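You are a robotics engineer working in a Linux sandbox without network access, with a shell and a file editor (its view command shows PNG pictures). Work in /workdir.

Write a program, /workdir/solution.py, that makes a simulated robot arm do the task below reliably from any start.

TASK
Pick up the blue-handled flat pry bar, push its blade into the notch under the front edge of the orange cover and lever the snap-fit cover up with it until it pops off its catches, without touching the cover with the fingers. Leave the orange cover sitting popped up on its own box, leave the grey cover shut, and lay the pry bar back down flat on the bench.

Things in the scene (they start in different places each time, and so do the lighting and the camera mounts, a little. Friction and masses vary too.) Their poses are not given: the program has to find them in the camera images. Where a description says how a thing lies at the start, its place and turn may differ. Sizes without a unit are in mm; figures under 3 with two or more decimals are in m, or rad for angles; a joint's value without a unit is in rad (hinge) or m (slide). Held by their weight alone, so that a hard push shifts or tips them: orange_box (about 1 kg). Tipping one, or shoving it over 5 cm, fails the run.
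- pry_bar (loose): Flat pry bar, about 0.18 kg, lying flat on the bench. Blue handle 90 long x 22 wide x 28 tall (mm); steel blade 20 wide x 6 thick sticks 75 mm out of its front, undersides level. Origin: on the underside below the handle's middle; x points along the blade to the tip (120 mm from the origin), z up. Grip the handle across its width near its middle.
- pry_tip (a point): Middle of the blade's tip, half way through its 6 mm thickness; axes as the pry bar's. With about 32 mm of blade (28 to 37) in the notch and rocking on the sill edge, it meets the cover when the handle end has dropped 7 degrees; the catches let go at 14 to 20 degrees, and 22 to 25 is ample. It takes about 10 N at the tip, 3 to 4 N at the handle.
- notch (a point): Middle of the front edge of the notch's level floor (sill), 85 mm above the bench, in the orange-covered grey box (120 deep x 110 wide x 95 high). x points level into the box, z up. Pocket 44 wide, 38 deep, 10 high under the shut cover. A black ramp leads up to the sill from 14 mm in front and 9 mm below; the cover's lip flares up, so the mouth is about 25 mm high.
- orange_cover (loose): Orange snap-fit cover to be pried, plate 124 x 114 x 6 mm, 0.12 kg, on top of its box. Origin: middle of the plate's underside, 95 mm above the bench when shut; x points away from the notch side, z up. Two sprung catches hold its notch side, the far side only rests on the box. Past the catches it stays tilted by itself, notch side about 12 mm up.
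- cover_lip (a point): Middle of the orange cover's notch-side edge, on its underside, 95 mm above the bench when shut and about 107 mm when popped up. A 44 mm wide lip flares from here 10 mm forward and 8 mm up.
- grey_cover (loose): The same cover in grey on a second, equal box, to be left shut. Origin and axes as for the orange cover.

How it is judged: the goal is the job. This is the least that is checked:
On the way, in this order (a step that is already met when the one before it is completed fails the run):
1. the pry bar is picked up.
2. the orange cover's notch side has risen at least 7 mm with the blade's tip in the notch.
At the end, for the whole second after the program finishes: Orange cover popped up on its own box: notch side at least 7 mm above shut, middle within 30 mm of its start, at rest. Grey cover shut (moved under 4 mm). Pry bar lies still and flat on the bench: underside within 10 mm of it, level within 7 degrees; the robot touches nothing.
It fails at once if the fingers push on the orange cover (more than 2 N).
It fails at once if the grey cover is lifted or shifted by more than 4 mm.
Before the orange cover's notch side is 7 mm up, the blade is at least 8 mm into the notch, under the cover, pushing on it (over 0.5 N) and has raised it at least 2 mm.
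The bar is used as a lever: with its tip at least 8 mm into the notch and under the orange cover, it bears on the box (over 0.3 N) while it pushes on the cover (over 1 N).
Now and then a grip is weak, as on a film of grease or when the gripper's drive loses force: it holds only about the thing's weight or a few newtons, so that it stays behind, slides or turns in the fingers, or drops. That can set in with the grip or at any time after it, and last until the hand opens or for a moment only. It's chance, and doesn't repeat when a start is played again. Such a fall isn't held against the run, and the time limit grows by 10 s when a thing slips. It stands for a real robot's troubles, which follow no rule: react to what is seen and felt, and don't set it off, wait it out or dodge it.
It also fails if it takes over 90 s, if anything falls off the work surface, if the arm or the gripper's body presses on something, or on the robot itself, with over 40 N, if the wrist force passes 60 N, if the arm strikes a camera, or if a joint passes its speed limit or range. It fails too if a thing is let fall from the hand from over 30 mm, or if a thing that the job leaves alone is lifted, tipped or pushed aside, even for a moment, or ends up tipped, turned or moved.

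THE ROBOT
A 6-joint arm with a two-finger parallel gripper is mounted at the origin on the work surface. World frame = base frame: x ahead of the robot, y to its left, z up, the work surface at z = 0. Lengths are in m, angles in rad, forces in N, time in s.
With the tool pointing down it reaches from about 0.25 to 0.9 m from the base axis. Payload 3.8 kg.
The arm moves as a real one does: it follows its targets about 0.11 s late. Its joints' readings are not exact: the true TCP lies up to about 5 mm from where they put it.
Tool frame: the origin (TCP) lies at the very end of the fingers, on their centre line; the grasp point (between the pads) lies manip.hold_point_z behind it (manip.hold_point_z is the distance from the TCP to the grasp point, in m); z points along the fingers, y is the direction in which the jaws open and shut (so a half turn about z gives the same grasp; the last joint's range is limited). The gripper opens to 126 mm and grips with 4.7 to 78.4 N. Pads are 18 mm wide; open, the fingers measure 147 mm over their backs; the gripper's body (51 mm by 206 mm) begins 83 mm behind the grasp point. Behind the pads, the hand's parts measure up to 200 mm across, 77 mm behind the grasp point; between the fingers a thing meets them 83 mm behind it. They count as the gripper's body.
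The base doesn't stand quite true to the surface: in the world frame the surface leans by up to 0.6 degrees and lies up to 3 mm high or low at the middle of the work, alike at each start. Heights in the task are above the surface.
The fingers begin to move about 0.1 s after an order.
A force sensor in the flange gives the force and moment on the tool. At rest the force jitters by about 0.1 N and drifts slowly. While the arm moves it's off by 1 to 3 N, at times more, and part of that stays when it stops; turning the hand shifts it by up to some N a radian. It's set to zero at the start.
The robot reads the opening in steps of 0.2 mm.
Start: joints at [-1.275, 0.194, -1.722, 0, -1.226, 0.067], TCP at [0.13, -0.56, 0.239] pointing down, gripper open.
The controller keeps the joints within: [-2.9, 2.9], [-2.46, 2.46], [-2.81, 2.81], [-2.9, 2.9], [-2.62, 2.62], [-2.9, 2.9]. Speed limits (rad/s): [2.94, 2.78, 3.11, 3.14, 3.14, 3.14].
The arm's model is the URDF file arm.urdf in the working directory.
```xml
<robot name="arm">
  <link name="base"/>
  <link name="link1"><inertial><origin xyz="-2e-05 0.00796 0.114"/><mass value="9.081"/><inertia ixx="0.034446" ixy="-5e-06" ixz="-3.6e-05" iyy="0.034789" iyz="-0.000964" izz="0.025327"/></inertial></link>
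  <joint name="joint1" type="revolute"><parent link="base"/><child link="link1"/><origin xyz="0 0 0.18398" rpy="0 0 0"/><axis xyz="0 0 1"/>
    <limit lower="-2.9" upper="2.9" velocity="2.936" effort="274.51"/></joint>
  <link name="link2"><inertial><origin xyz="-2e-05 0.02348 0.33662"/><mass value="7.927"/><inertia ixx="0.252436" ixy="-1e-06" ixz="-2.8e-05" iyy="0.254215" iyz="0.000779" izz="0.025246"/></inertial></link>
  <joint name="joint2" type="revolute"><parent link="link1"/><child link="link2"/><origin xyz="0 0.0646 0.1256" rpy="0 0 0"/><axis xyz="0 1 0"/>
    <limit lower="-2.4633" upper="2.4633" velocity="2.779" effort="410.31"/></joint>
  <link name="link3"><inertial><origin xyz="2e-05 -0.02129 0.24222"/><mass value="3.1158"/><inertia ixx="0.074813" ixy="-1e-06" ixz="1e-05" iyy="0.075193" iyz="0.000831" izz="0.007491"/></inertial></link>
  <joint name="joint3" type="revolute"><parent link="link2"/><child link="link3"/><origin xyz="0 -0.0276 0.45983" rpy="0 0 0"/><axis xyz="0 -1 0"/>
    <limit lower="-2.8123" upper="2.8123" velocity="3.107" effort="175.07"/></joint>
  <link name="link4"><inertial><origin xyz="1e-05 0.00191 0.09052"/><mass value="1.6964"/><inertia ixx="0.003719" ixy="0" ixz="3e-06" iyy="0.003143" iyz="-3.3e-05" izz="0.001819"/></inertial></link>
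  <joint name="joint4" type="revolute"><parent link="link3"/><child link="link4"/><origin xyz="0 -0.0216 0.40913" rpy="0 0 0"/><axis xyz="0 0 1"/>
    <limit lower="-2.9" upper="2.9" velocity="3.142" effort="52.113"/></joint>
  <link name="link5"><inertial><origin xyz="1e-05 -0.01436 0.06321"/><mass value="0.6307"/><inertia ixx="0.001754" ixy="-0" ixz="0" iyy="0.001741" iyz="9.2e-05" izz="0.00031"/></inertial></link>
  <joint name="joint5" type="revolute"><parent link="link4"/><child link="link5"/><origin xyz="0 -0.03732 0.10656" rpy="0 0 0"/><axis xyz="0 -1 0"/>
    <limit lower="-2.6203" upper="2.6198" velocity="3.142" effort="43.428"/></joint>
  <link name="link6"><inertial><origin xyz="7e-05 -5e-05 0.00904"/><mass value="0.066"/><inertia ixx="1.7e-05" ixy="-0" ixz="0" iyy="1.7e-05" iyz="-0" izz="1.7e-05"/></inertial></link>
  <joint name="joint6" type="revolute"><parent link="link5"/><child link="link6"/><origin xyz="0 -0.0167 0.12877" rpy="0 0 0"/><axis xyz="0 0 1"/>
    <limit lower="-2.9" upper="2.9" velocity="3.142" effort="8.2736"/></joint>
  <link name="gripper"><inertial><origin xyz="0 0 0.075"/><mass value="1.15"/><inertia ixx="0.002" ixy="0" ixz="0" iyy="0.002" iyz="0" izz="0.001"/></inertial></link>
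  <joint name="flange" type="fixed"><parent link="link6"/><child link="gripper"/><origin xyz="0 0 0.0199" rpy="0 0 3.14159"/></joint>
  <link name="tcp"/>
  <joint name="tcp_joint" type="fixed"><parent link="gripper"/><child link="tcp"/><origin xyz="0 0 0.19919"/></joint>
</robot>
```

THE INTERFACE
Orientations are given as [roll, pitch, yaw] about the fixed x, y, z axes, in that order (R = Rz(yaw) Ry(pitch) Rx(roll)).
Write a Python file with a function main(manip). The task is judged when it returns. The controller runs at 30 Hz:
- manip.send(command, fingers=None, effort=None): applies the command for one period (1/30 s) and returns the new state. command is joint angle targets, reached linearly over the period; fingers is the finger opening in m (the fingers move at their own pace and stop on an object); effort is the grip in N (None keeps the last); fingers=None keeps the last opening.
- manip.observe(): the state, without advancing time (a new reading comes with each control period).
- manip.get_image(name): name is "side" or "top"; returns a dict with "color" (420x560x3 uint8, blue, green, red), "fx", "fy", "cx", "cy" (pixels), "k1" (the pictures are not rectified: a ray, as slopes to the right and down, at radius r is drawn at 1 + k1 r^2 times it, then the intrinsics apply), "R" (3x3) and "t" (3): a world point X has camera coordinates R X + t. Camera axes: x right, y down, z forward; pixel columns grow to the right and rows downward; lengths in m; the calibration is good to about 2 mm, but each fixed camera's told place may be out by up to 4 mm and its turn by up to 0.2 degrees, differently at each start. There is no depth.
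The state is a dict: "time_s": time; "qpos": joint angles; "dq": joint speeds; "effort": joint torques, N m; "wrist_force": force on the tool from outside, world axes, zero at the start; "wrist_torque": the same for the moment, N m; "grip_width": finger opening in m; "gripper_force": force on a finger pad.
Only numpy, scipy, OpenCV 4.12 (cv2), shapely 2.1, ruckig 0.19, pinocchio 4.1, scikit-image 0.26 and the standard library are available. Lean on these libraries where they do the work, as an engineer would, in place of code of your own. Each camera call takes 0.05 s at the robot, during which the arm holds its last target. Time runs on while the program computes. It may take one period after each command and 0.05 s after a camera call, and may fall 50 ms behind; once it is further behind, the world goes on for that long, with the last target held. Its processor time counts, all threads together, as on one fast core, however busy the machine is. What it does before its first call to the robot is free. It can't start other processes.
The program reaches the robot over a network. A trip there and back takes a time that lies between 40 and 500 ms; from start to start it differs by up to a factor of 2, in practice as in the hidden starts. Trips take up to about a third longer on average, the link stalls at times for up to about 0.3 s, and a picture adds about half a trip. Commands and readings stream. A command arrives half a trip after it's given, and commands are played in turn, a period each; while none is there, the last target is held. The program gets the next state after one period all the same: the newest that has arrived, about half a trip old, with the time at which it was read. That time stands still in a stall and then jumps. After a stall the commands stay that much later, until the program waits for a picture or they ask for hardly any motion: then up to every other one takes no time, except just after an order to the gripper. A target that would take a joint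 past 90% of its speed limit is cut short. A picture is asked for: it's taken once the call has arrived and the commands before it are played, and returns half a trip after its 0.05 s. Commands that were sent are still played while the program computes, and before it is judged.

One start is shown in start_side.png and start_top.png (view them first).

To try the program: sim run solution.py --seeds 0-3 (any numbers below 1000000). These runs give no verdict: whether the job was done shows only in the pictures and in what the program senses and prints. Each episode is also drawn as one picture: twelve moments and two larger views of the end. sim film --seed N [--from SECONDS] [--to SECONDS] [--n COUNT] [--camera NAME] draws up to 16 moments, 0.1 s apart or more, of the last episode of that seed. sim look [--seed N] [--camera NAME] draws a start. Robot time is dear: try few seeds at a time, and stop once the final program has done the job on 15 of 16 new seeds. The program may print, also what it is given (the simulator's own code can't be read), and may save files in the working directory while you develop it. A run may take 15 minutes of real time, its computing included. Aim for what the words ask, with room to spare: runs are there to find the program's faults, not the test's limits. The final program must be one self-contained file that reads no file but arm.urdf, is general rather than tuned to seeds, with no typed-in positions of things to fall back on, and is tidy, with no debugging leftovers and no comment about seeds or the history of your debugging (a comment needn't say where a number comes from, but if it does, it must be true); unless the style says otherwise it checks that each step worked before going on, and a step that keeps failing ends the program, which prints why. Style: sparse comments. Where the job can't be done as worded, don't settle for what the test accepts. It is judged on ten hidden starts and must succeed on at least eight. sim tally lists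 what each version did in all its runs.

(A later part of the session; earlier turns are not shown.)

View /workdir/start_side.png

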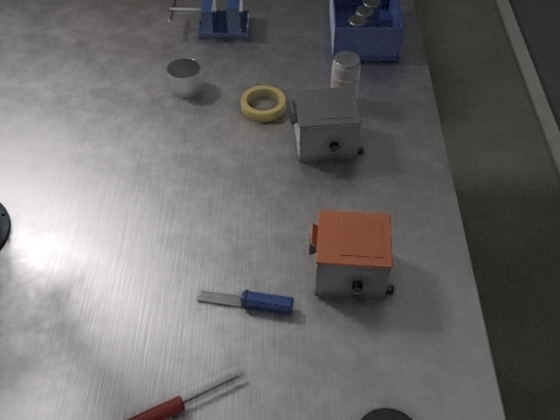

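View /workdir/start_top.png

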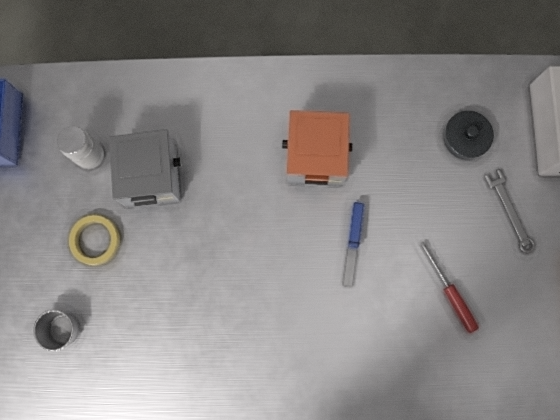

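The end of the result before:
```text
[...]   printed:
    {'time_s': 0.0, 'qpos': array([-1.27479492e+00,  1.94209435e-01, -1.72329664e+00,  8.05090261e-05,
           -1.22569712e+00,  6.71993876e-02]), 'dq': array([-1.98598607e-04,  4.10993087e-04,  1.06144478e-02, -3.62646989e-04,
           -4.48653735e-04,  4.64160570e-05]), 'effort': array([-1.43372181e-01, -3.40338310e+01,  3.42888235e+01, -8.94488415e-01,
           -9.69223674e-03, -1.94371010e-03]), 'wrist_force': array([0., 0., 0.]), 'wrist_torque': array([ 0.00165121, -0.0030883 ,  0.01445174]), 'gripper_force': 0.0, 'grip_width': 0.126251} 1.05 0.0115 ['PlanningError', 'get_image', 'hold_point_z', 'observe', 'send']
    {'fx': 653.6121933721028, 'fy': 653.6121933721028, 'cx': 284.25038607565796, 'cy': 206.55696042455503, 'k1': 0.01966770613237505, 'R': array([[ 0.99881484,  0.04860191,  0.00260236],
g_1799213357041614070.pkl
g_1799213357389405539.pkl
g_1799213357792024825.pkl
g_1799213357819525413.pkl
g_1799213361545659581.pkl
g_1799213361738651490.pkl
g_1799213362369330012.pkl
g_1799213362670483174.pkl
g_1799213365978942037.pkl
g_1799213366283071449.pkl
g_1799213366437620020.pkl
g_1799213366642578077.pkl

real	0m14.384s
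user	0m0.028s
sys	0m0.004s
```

```bash
cd /workdir; python3 -c "
import cv2,numpy as np,pickle,glob
D=[pickle.load(open(f,'rb')) for f in sorted(glob.glob('data/g_*'))]
im=[d['top']['color'] for d in D]
cv2.imwrite('m.png',np.vstack([np.hstack(im[i:i+3]) for i in (0,3,6,9)]))
rows=[]
for d in D[:4]:
  r=[]
  for n in('top','side'):
    c=d[n]['color'];h=cv2.cvtColor(c,cv2.COLOR_BGR2HSV)
    m=((h[...,0]>4)&(h[...,0]<16)&(h[...,1]>100)).astype('u1')
    k,l,st,ce=cv2.connectedComponentsWithStats(m);i=1+st[1:,4].argmax()
    r.append(cv2.resize(cv2.getRectSubPix(c,(130,130),(int(ce[i][0])+.5,int(ce[i][1])+10.5)),None,fx=4,fy=4,interpolation=cv2.INTER_CUBIC))
  rows.append(np.vstack(r))
cv2.imwrite('m2.png',np.hstack(rows))
"
```

View /workdir/m.png

View /workdir/m2.png

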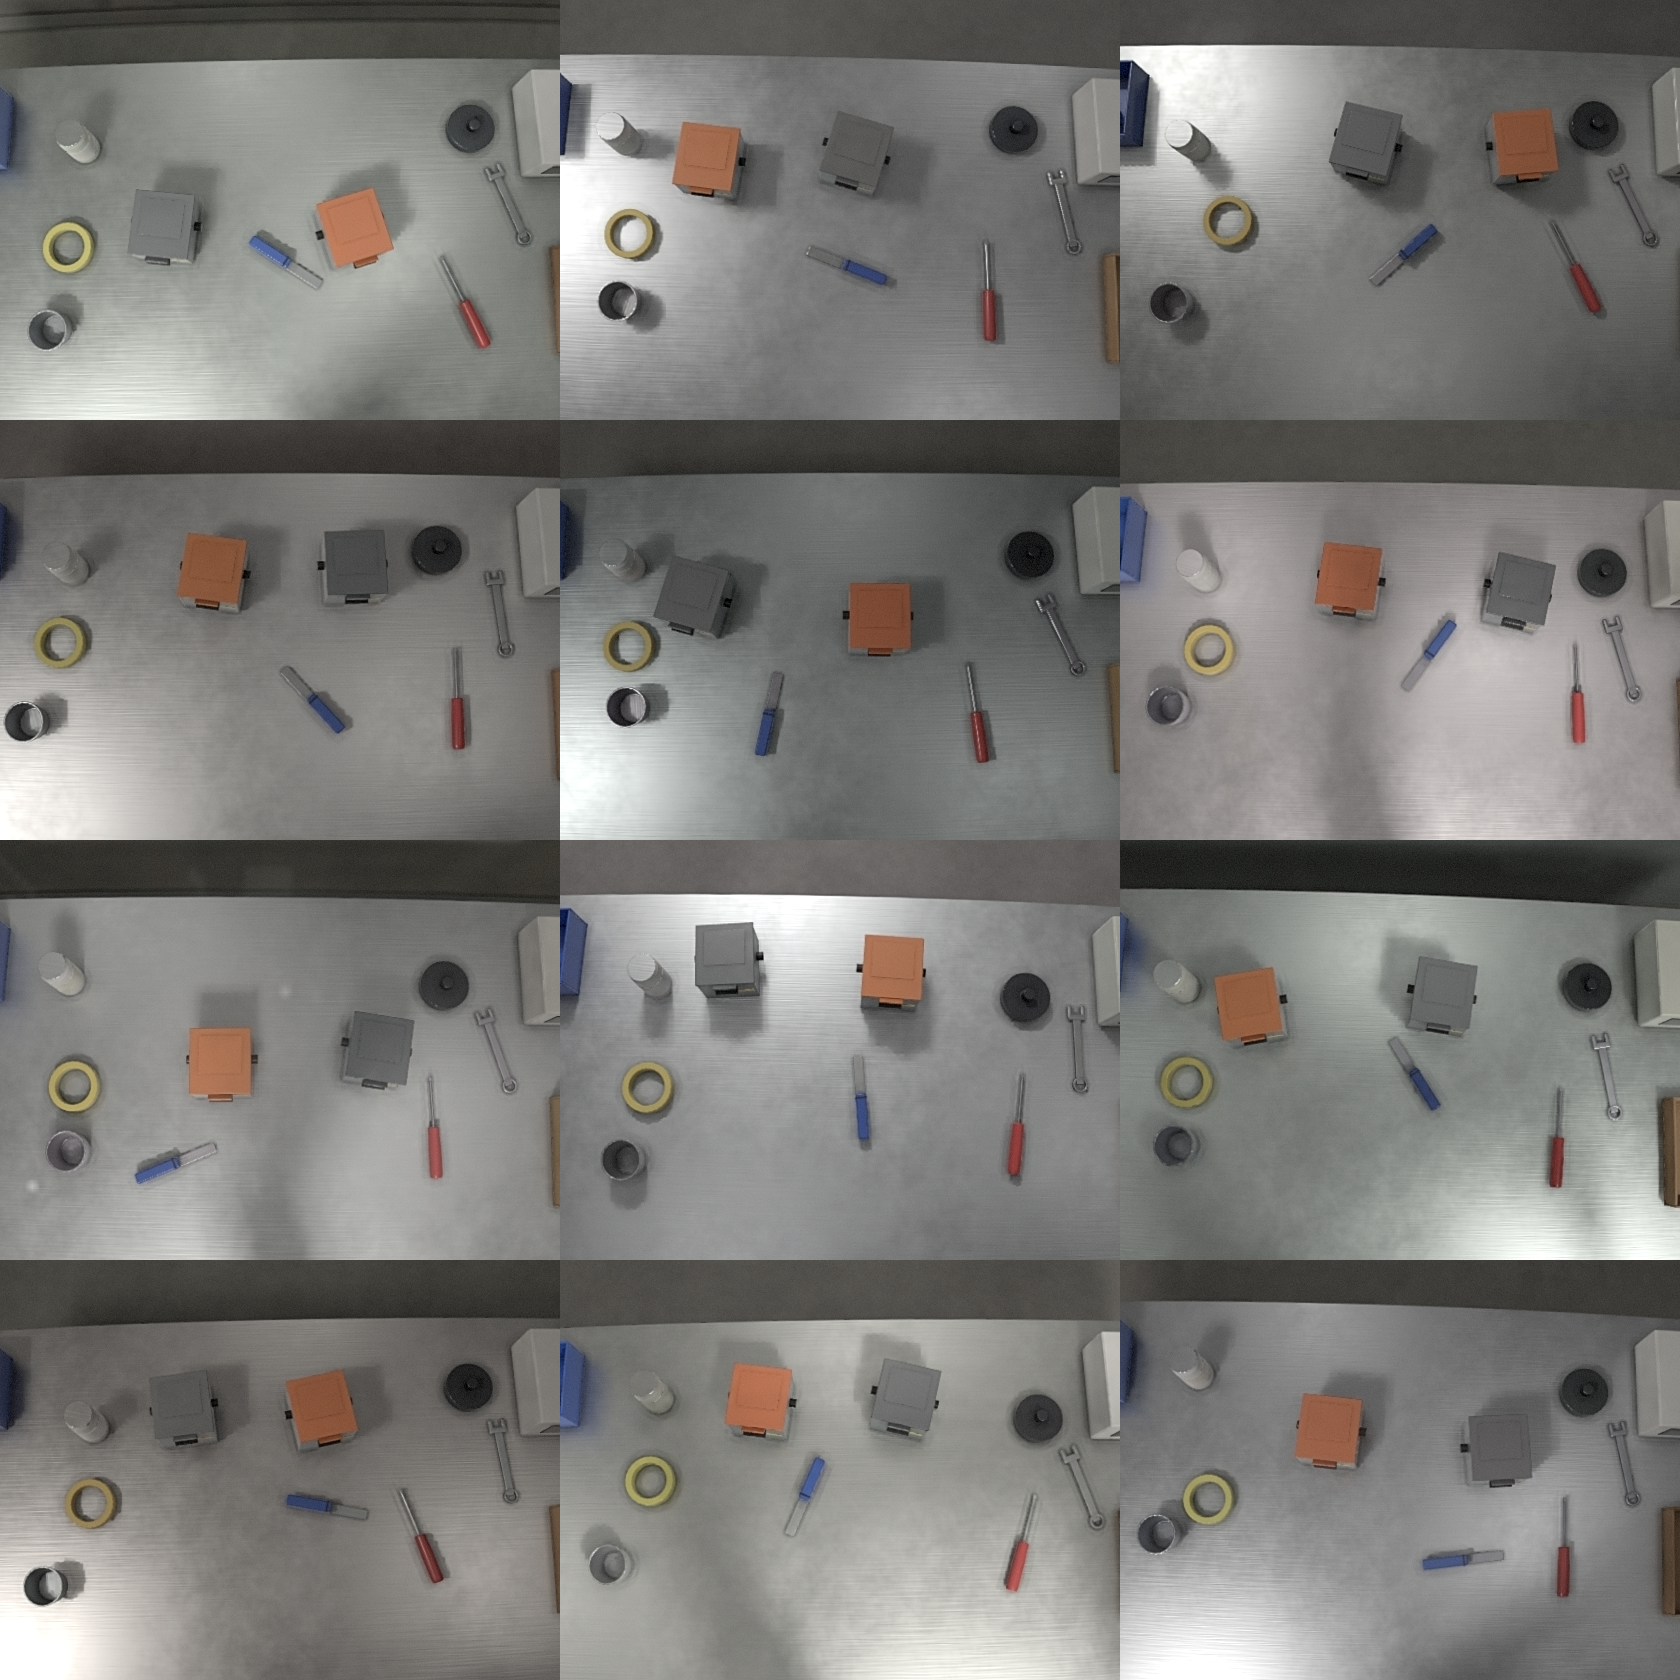

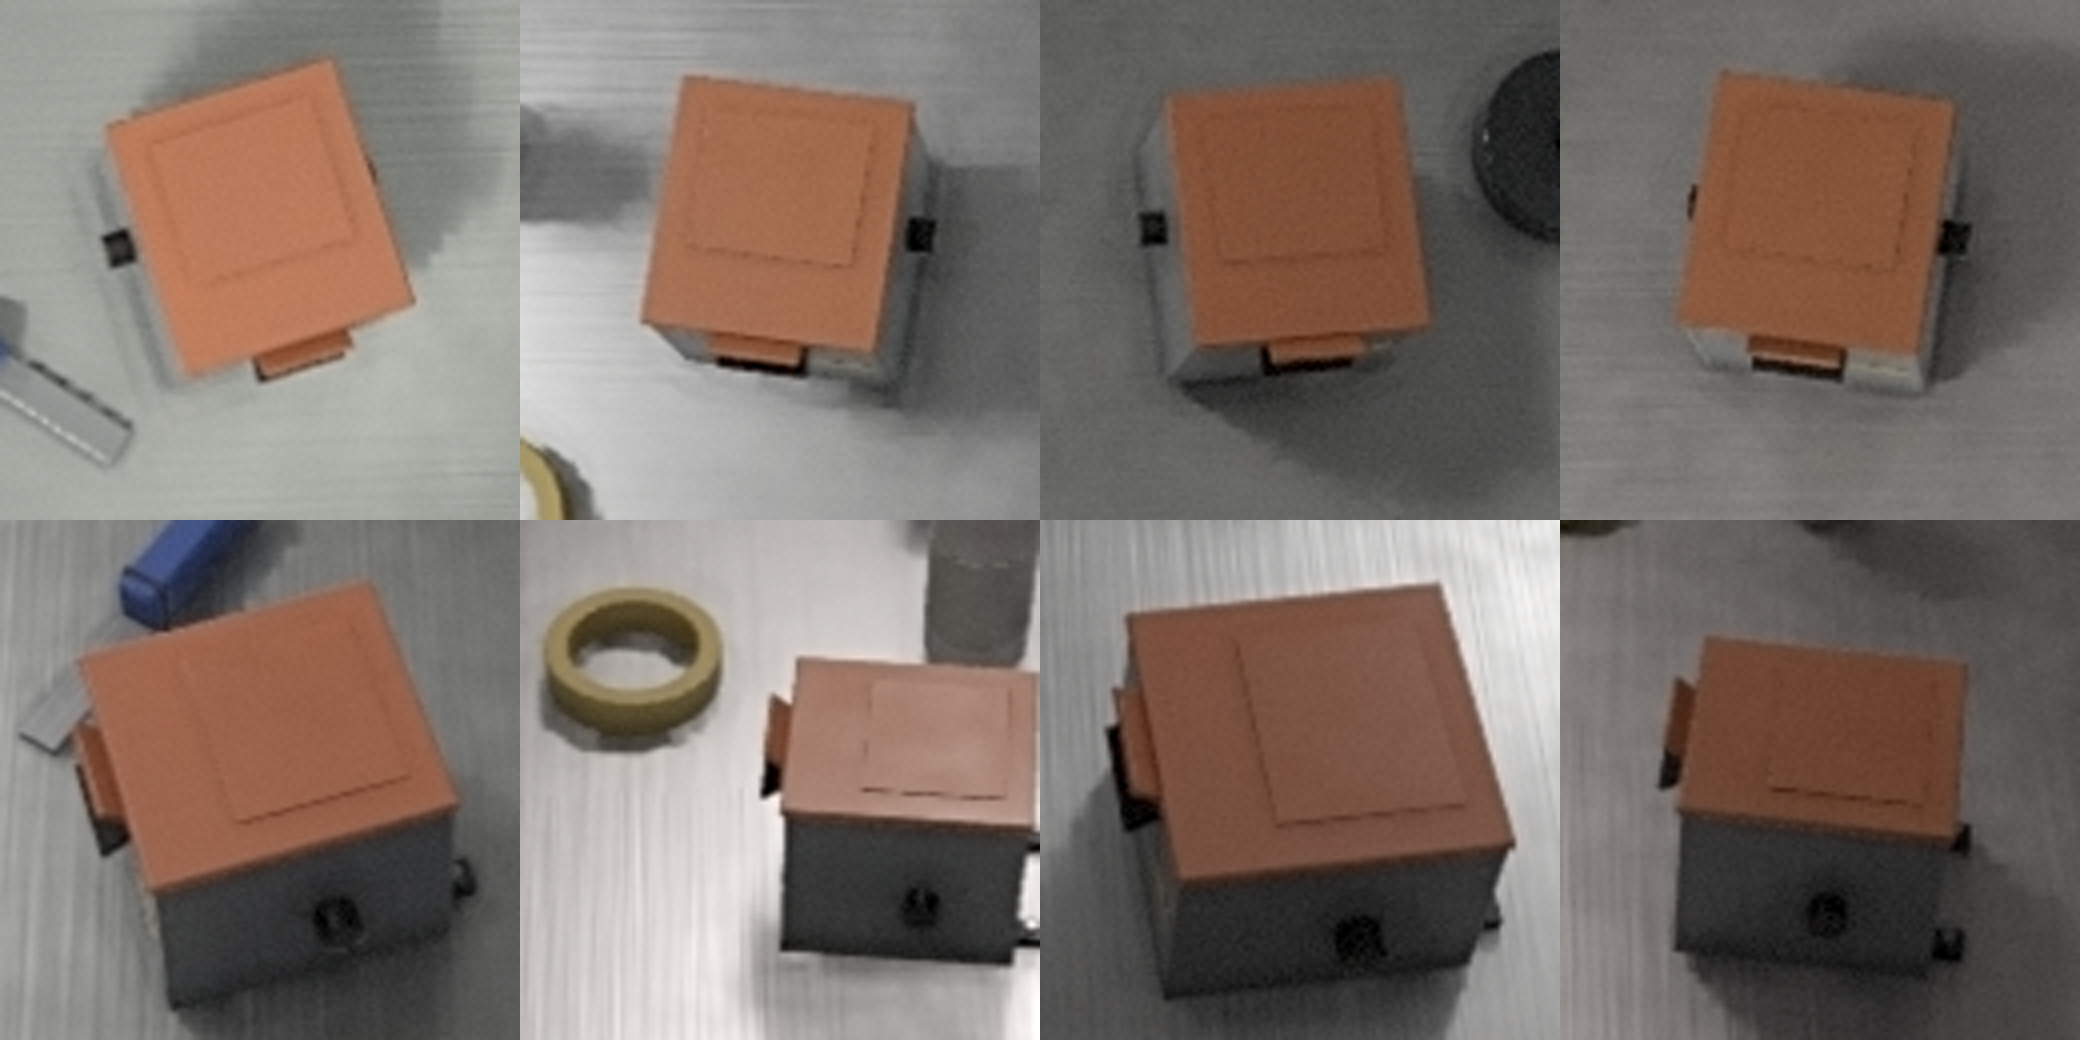

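```bash
cd /workdir; cat > t1.py <<'E'
import cv2,numpy as np,pickle,glob
D=[pickle.load(open(f,'rb')) for f in sorted(glob.glob('data/g_*'))]
def back(c,uv,z):
    d=np.array([(uv[0]-c['cx'])/c['fx'],(uv[1]-c['cy'])/c['fy']]);r=d.copy()
    for _ in range(8): r=d/(1+c['k1']*r@r)
    v=c['R'].T@np.r_[r,1];o=-c['R'].T@c['t'];return o+v*(z-o[2])/v[2]
rows=[]
for j,d in enumerate(D):
  r=[]
  for n in('top','side'):
    c=d[n]['color'];h=cv2.cvtColor(c,cv2.COLOR_BGR2HSV)
    m=((h[...,0]>100)&(h[...,0]<125)&(h[...,1]>90)).astype('u1');m[:,:70]=0;m[:90]=0
    k,l,st,ce=cv2.connectedComponentsWithStats(m);i=1+st[1:,4].argmax()
    r.append(cv2.resize(cv2.getRectSubPix(c,(130,130),(int(ce[i][0])+.5,int(ce[i][1])+.5)),None,fx=4,fy=4,interpolation=cv2.INTER_CUBIC))
    print(j,n,back(d[n],ce[i],.016).round(4),np.median(h[l==i],0),end=' ')
    m=((h[...,0]>3)&(h[...,0]<16)&(h[...,1]>60)).astype('u1')
    k,l,st,ce=cv2.connectedComponentsWithStats(m);i=1+st[1:,4].argmax()
    print(back(d[n],ce[i],.1).round(4),np.median(h[l==i],0))
  rows.append(np.vstack(r))
cv2.imwrite('m2.png',np.vstack([np.hstack(rows[:4]),np.hstack(rows[4:8])]))
E
python3 t1.py
```

View /workdir/m2.png

```text
0 top [0.5327 0.0078 0.016 ] [112. 119. 158.] [ 0.5622 -0.1531  0.1   ] [ 10. 130. 185.]
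0 side [ 0.5344 -0.0041  0.016 ] [113. 122. 111.] [ 0.5665 -0.1687  0.1   ] [  9. 131. 154.]
1 top [ 0.494  -0.0792  0.016 ] [113. 125. 107.] [0.6996 0.2302 0.1   ] [ 10. 129. 162.]
1 side [ 0.4883 -0.0923  0.016 ] [115.   97.5  86. ] [0.6972 0.2307 0.1   ] [  9.  79. 166.]
2 top [ 0.5324 -0.0379  0.016 ] [112. 122.  92.] [ 0.7154 -0.2358  0.1   ] [ 10. 144. 127.]
2 side [ 0.5332 -0.0391  0.016 ] [113. 119.  72.] [ 0.7154 -0.242   0.1   ] [  9. 116. 121.]
3 top [ 0.4514 -0.1146  0.016 ] [113. 120. 100.] [0.7157 0.0989 0.1   ] [ 11. 144. 133.]
3 side [ 0.4478 -0.1258  0.016 ] [114. 129.  48.] [0.7122 0.0929 0.1   ] [ 10. 139. 107.]
4 top [0.4056 0.1246 0.016 ] [112. 126. 102.] [ 0.6149 -0.0973  0.1   ] [  9. 146. 122.]
4 side [0.4043 0.1158 0.016 ] [114. 133.  48.] [ 0.6178 -0.1033  0.1   ] [  8. 125. 112.]
5 top [ 0.6002 -0.0887  0.016 ] [112. 110. 134.] [0.7039 0.0908 0.1   ] [  9. 142. 138.]
5 side [ 0.6014 -0.0881  0.016 ] [113. 105. 149.] [0.7059 0.0879 0.1   ] [  8. 133. 151.]
6 top [0.3794 0.21   0.016 ] [113. 113. 141.] [0.5821 0.0817 0.1   ] [ 11. 130. 170.]
6 side [0.3833 0.2142 0.016 ] [113. 117. 144.] [0.5862 0.0819 0.1   ] [ 10. 135. 185.]
7 top [ 0.4812 -0.0487  0.016 ] [113.  128.5 122. ] [ 0.7537 -0.0983  0.1   ] [ 10. 128. 168.]
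7 side [ 0.48   -0.0477  0.016 ] [113. 122. 117.] [ 0.7553 -0.1009  0.1   ] [ 10. 119. 183.]
8 top [ 0.5344 -0.0851  0.016 ] [113. 118.  92.] [0.6778 0.2553 0.1   ] [ 11. 140. 146.]
8 side [ 0.5125 -0.0992  0.016 ] [114.   92.  128.5] [ 0.9331 -0.0411  0.1   ] [12. 82. 49.]
9 top [ 0.554  -0.0752  0.016 ] [113. 120.  97.] [ 0.7263 -0.1041  0.1   ] [ 10. 145. 134.]
Traceback (most recent call last):
  File "/workdir/t1.py", line 13, in <module>
    k,l,st,ce=cv2.connectedComponentsWithStats(m);i=1+st[1:,4].argmax()
                                                      ~~~~~~~~~~~~~~~^^
ValueError: attempt to get argmax of an empty sequence
```

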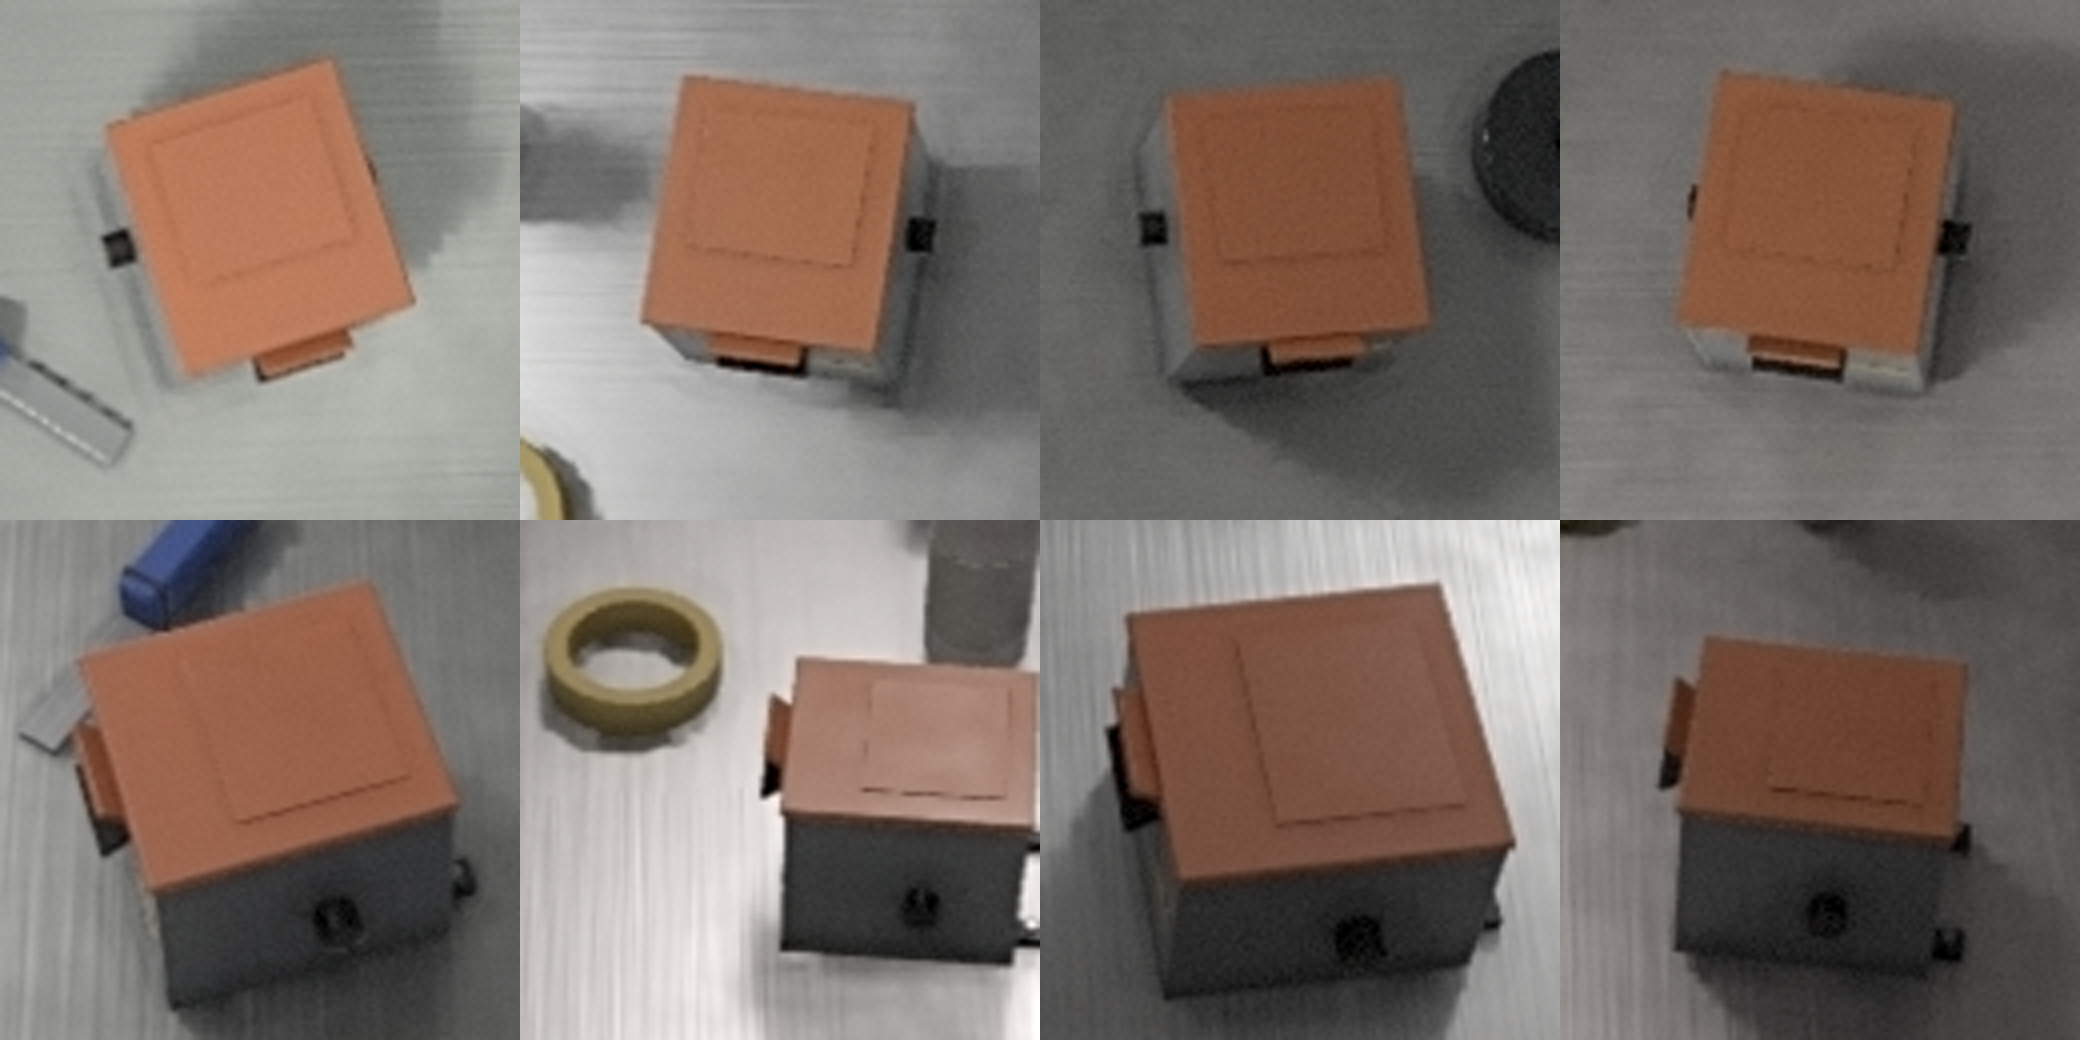

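```bash
cd /workdir; cat >> t1.py <<'E'
E
python3 - <<'E'
import re
s=open('/workdir/t1.py').read()
s=s[:s.index('rows=[]')]+'''
def proj(c,X):
    p=c['R']@X+c['t'];r=p[:2]/p[2];r=r*(1+c['k1']*r@r);return r*[c['fx'],c['fy']]+[c['cx'],c['cy']]
rows=[]
for j,d in enumerate(D):
    c=d['top']['color'];h=cv2.cvtColor(c,cv2.COLOR_BGR2HSV)
    m=((h[...,0]>100)&(h[...,0]<125)&(h[...,1]>90)).astype('u1');m[:,:70]=0;m[:90]=0
    k,l,st,ce=cv2.connectedComponentsWithStats(m);i=1+st[1:,4].argmax();X=back(d['top'],ce[i],.016)
    rows.append(np.vstack([cv2.resize(cv2.getRectSubPix(d[n]['color'],(130,130),tuple(float(x) for x in proj(d[n],X).round()+.5)),None,fx=3,fy=3,interpolation=cv2.INTER_CUBIC) for n in('top','side')]))
cv2.imwrite('m2.png',np.vstack([np.hstack(rows[:5]),np.hstack(rows[5:10])]))
'''
open('/workdir/t1.py','w').write(s)
E
python3 t1.py
```

View /workdir/m2.png

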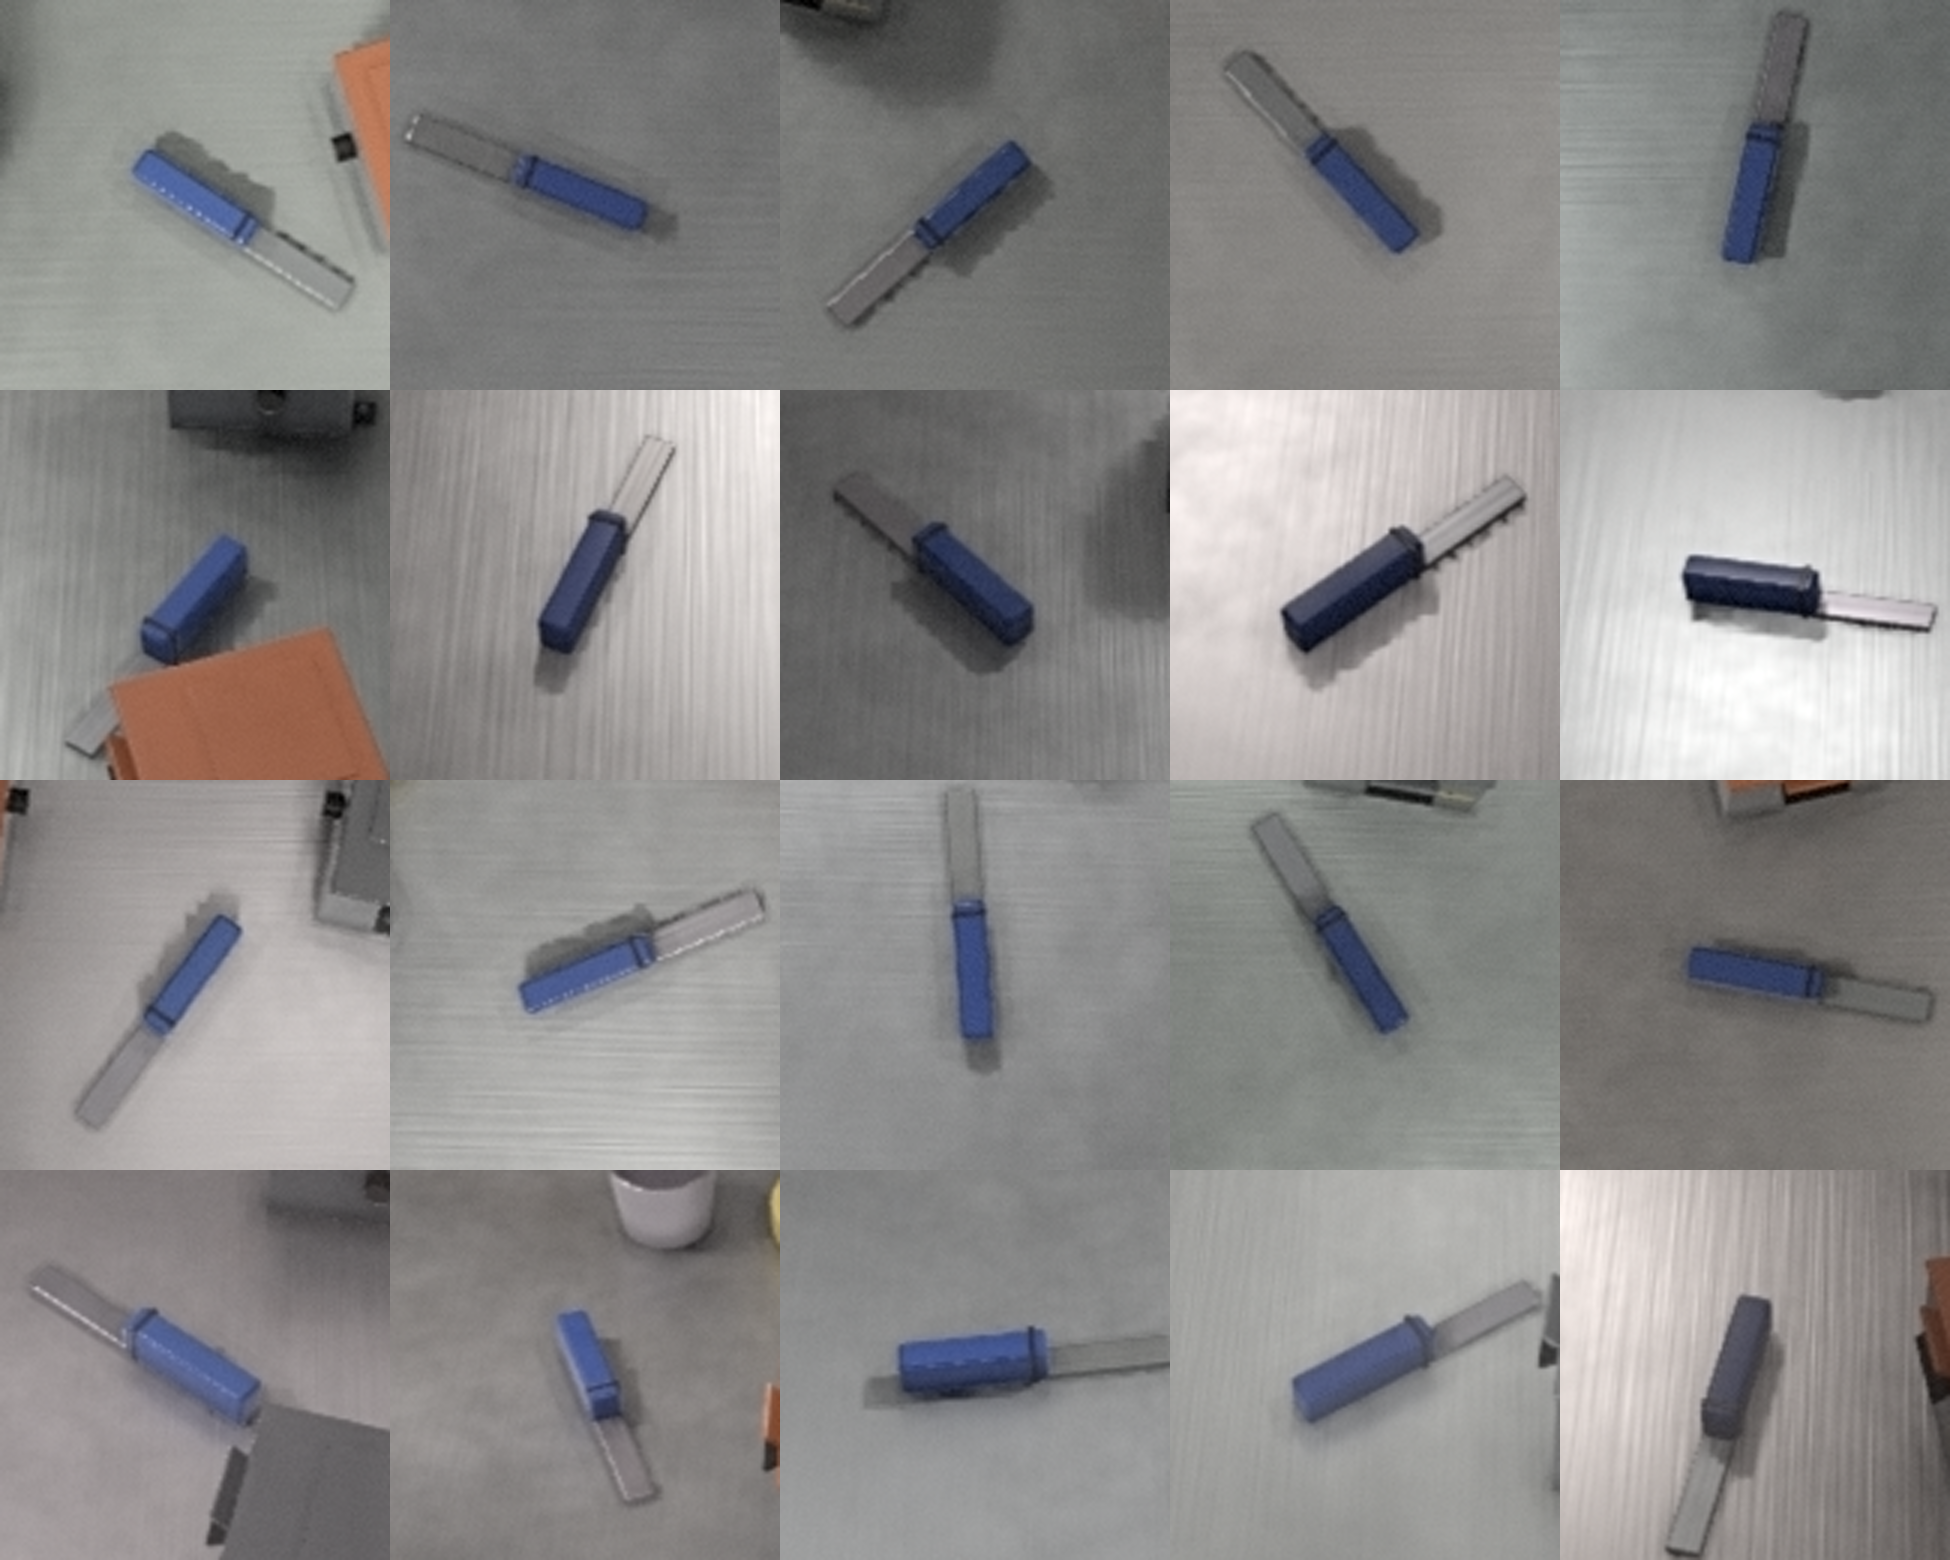

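```bash
cd /workdir; time (for s in $(seq 20 59); do sim look --seed $s --camera top >/dev/null; done); ls pics | head -30; python3 -c "
import cv2,numpy as np,glob
im=[cv2.imread(glob.glob(f'pics/look_{i}*.png')[0])[50:390,60:460] for i in range(20,60)]
cv2.imwrite('m.png',cv2.resize(np.vstack([np.hstack(im[i:i+8]) for i in range(0,40,8)]),None,fx=.62,fy=.62,interpolation=cv2.INTER_AREA))"
```

View /workdir/m.png

```text
look_1.png
look_10.png
look_11.png
look_12.png
look_13.png
look_14.png
look_15.png
look_16.png
look_17.png
look_18.png
look_19.png
look_2.png
look_20.png
look_21.png
look_22.png
look_23.png
look_24.png
look_25.png
look_26.png
look_27.png
look_28.png
look_29.png
look_3.png
look_30.png
look_31.png
look_32.png
look_33.png
look_34.png
look_35.png
look_36.png

real	0m50.755s
user	0m0.835s
sys	0m0.213s
Traceback (most recent call last):
  File "<string>", line 3, in <module>
    im=[cv2.imread(glob.glob(f'pics/look_{i}*.png')[0])[50:390,60:460] for i in range(20,60)]
                   ~~~~~~~~~~~~~~~~~~~~~~~~~~~~~~~~^^^
IndexError: list index out of range
```

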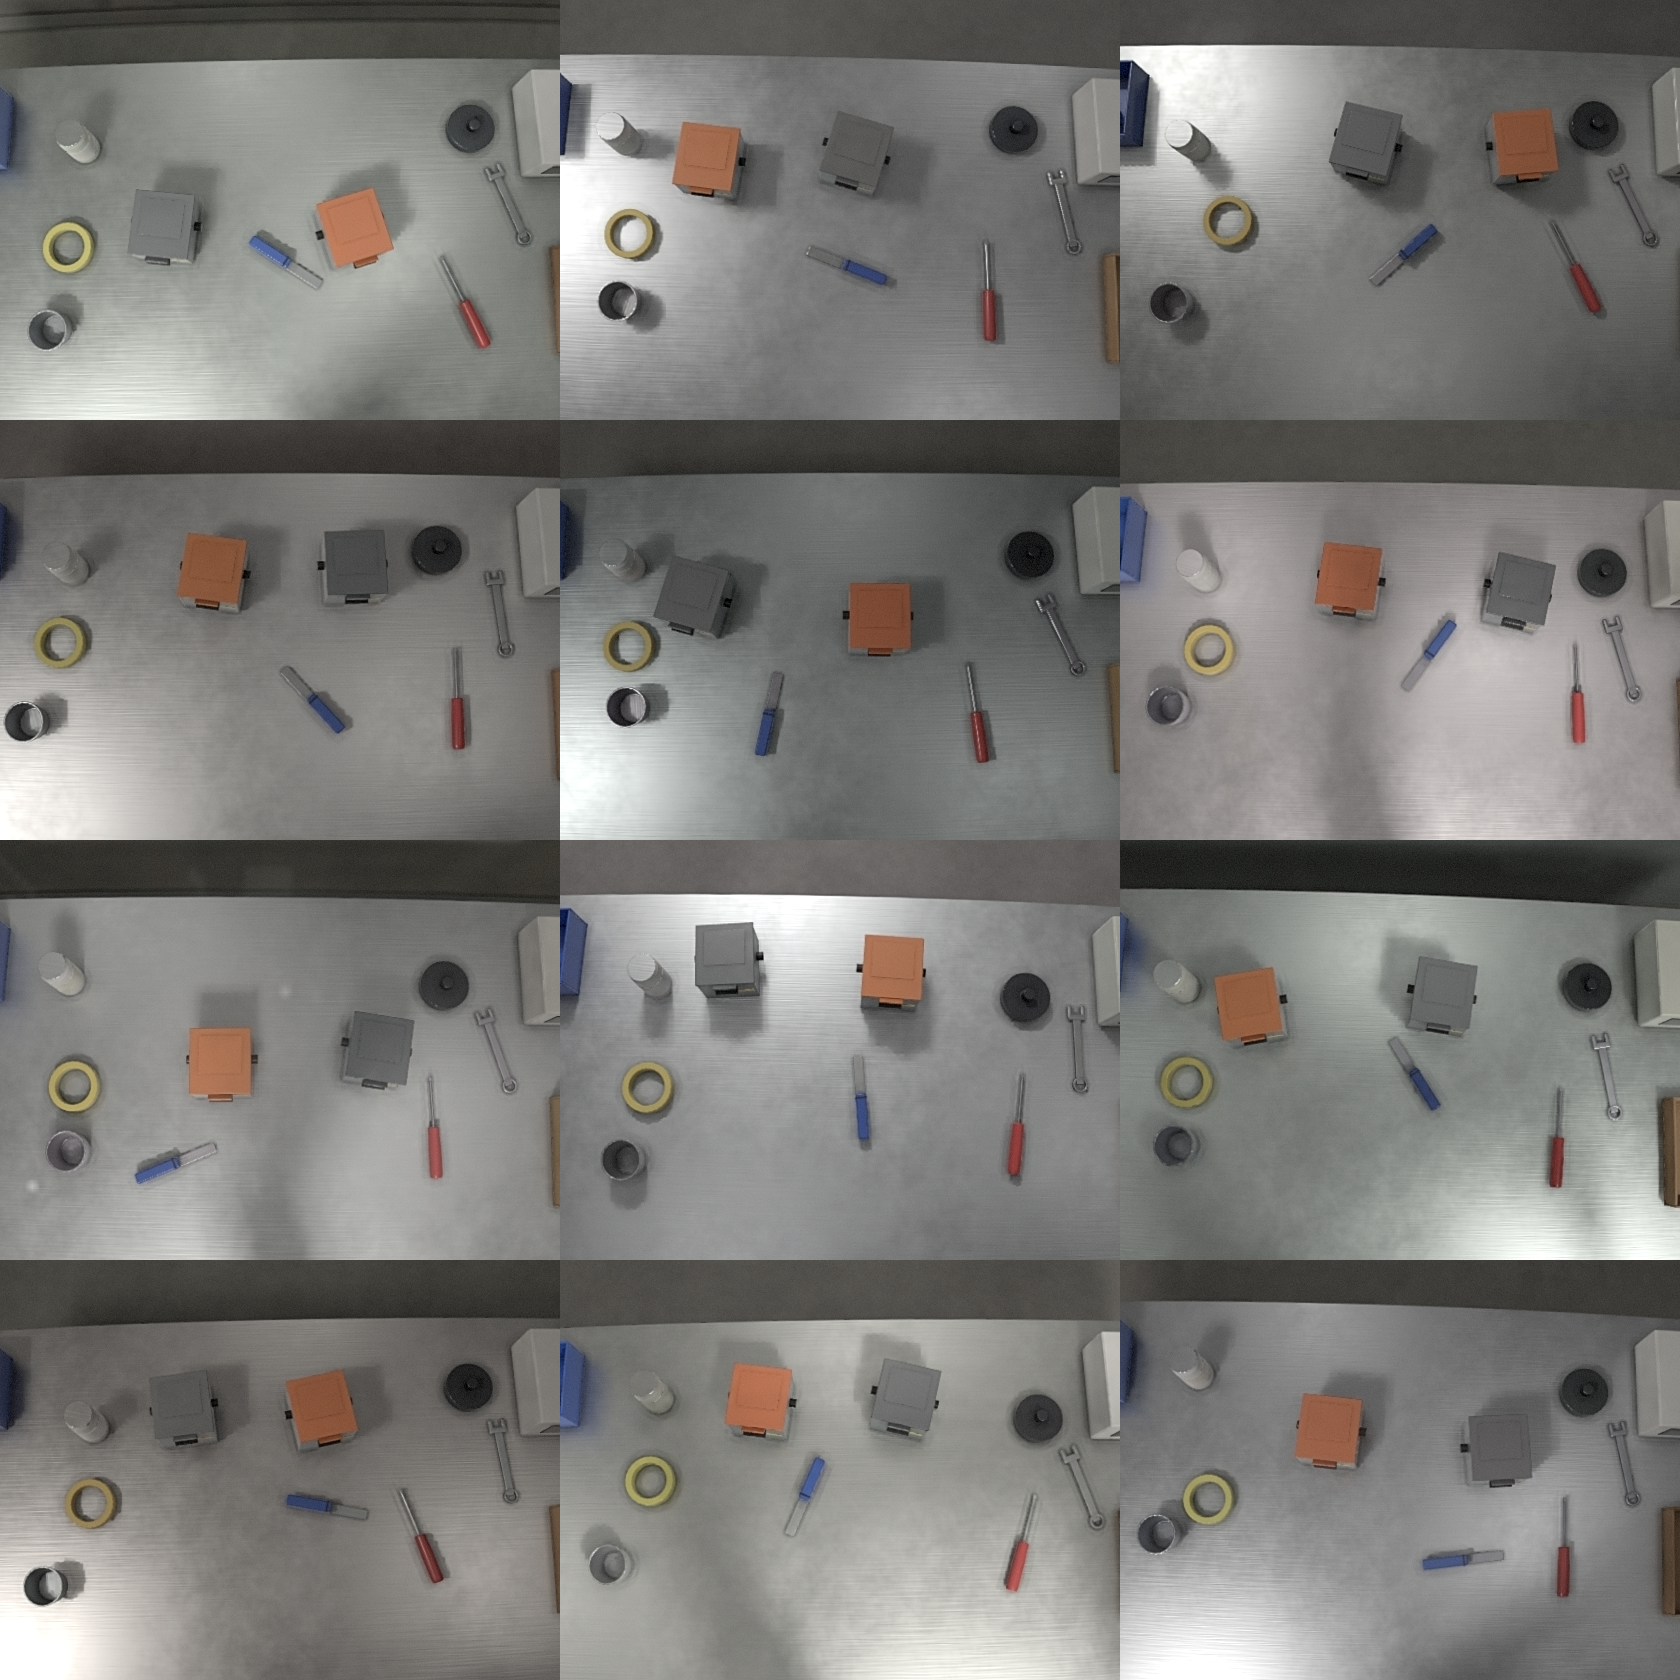

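```bash
cd /workdir; python3 -c "
import cv2,numpy as np,glob
im=[cv2.imread(f'pics/look_{i}.png')[50:390,60:460] for i in range(7,47)]
cv2.imwrite('m.png',cv2.resize(np.vstack([np.hstack(im[i:i+8]) for i in range(0,40,8)]),None,fx=.62,fy=.62,interpolation=cv2.INTER_AREA))"
```

View /workdir/m.png

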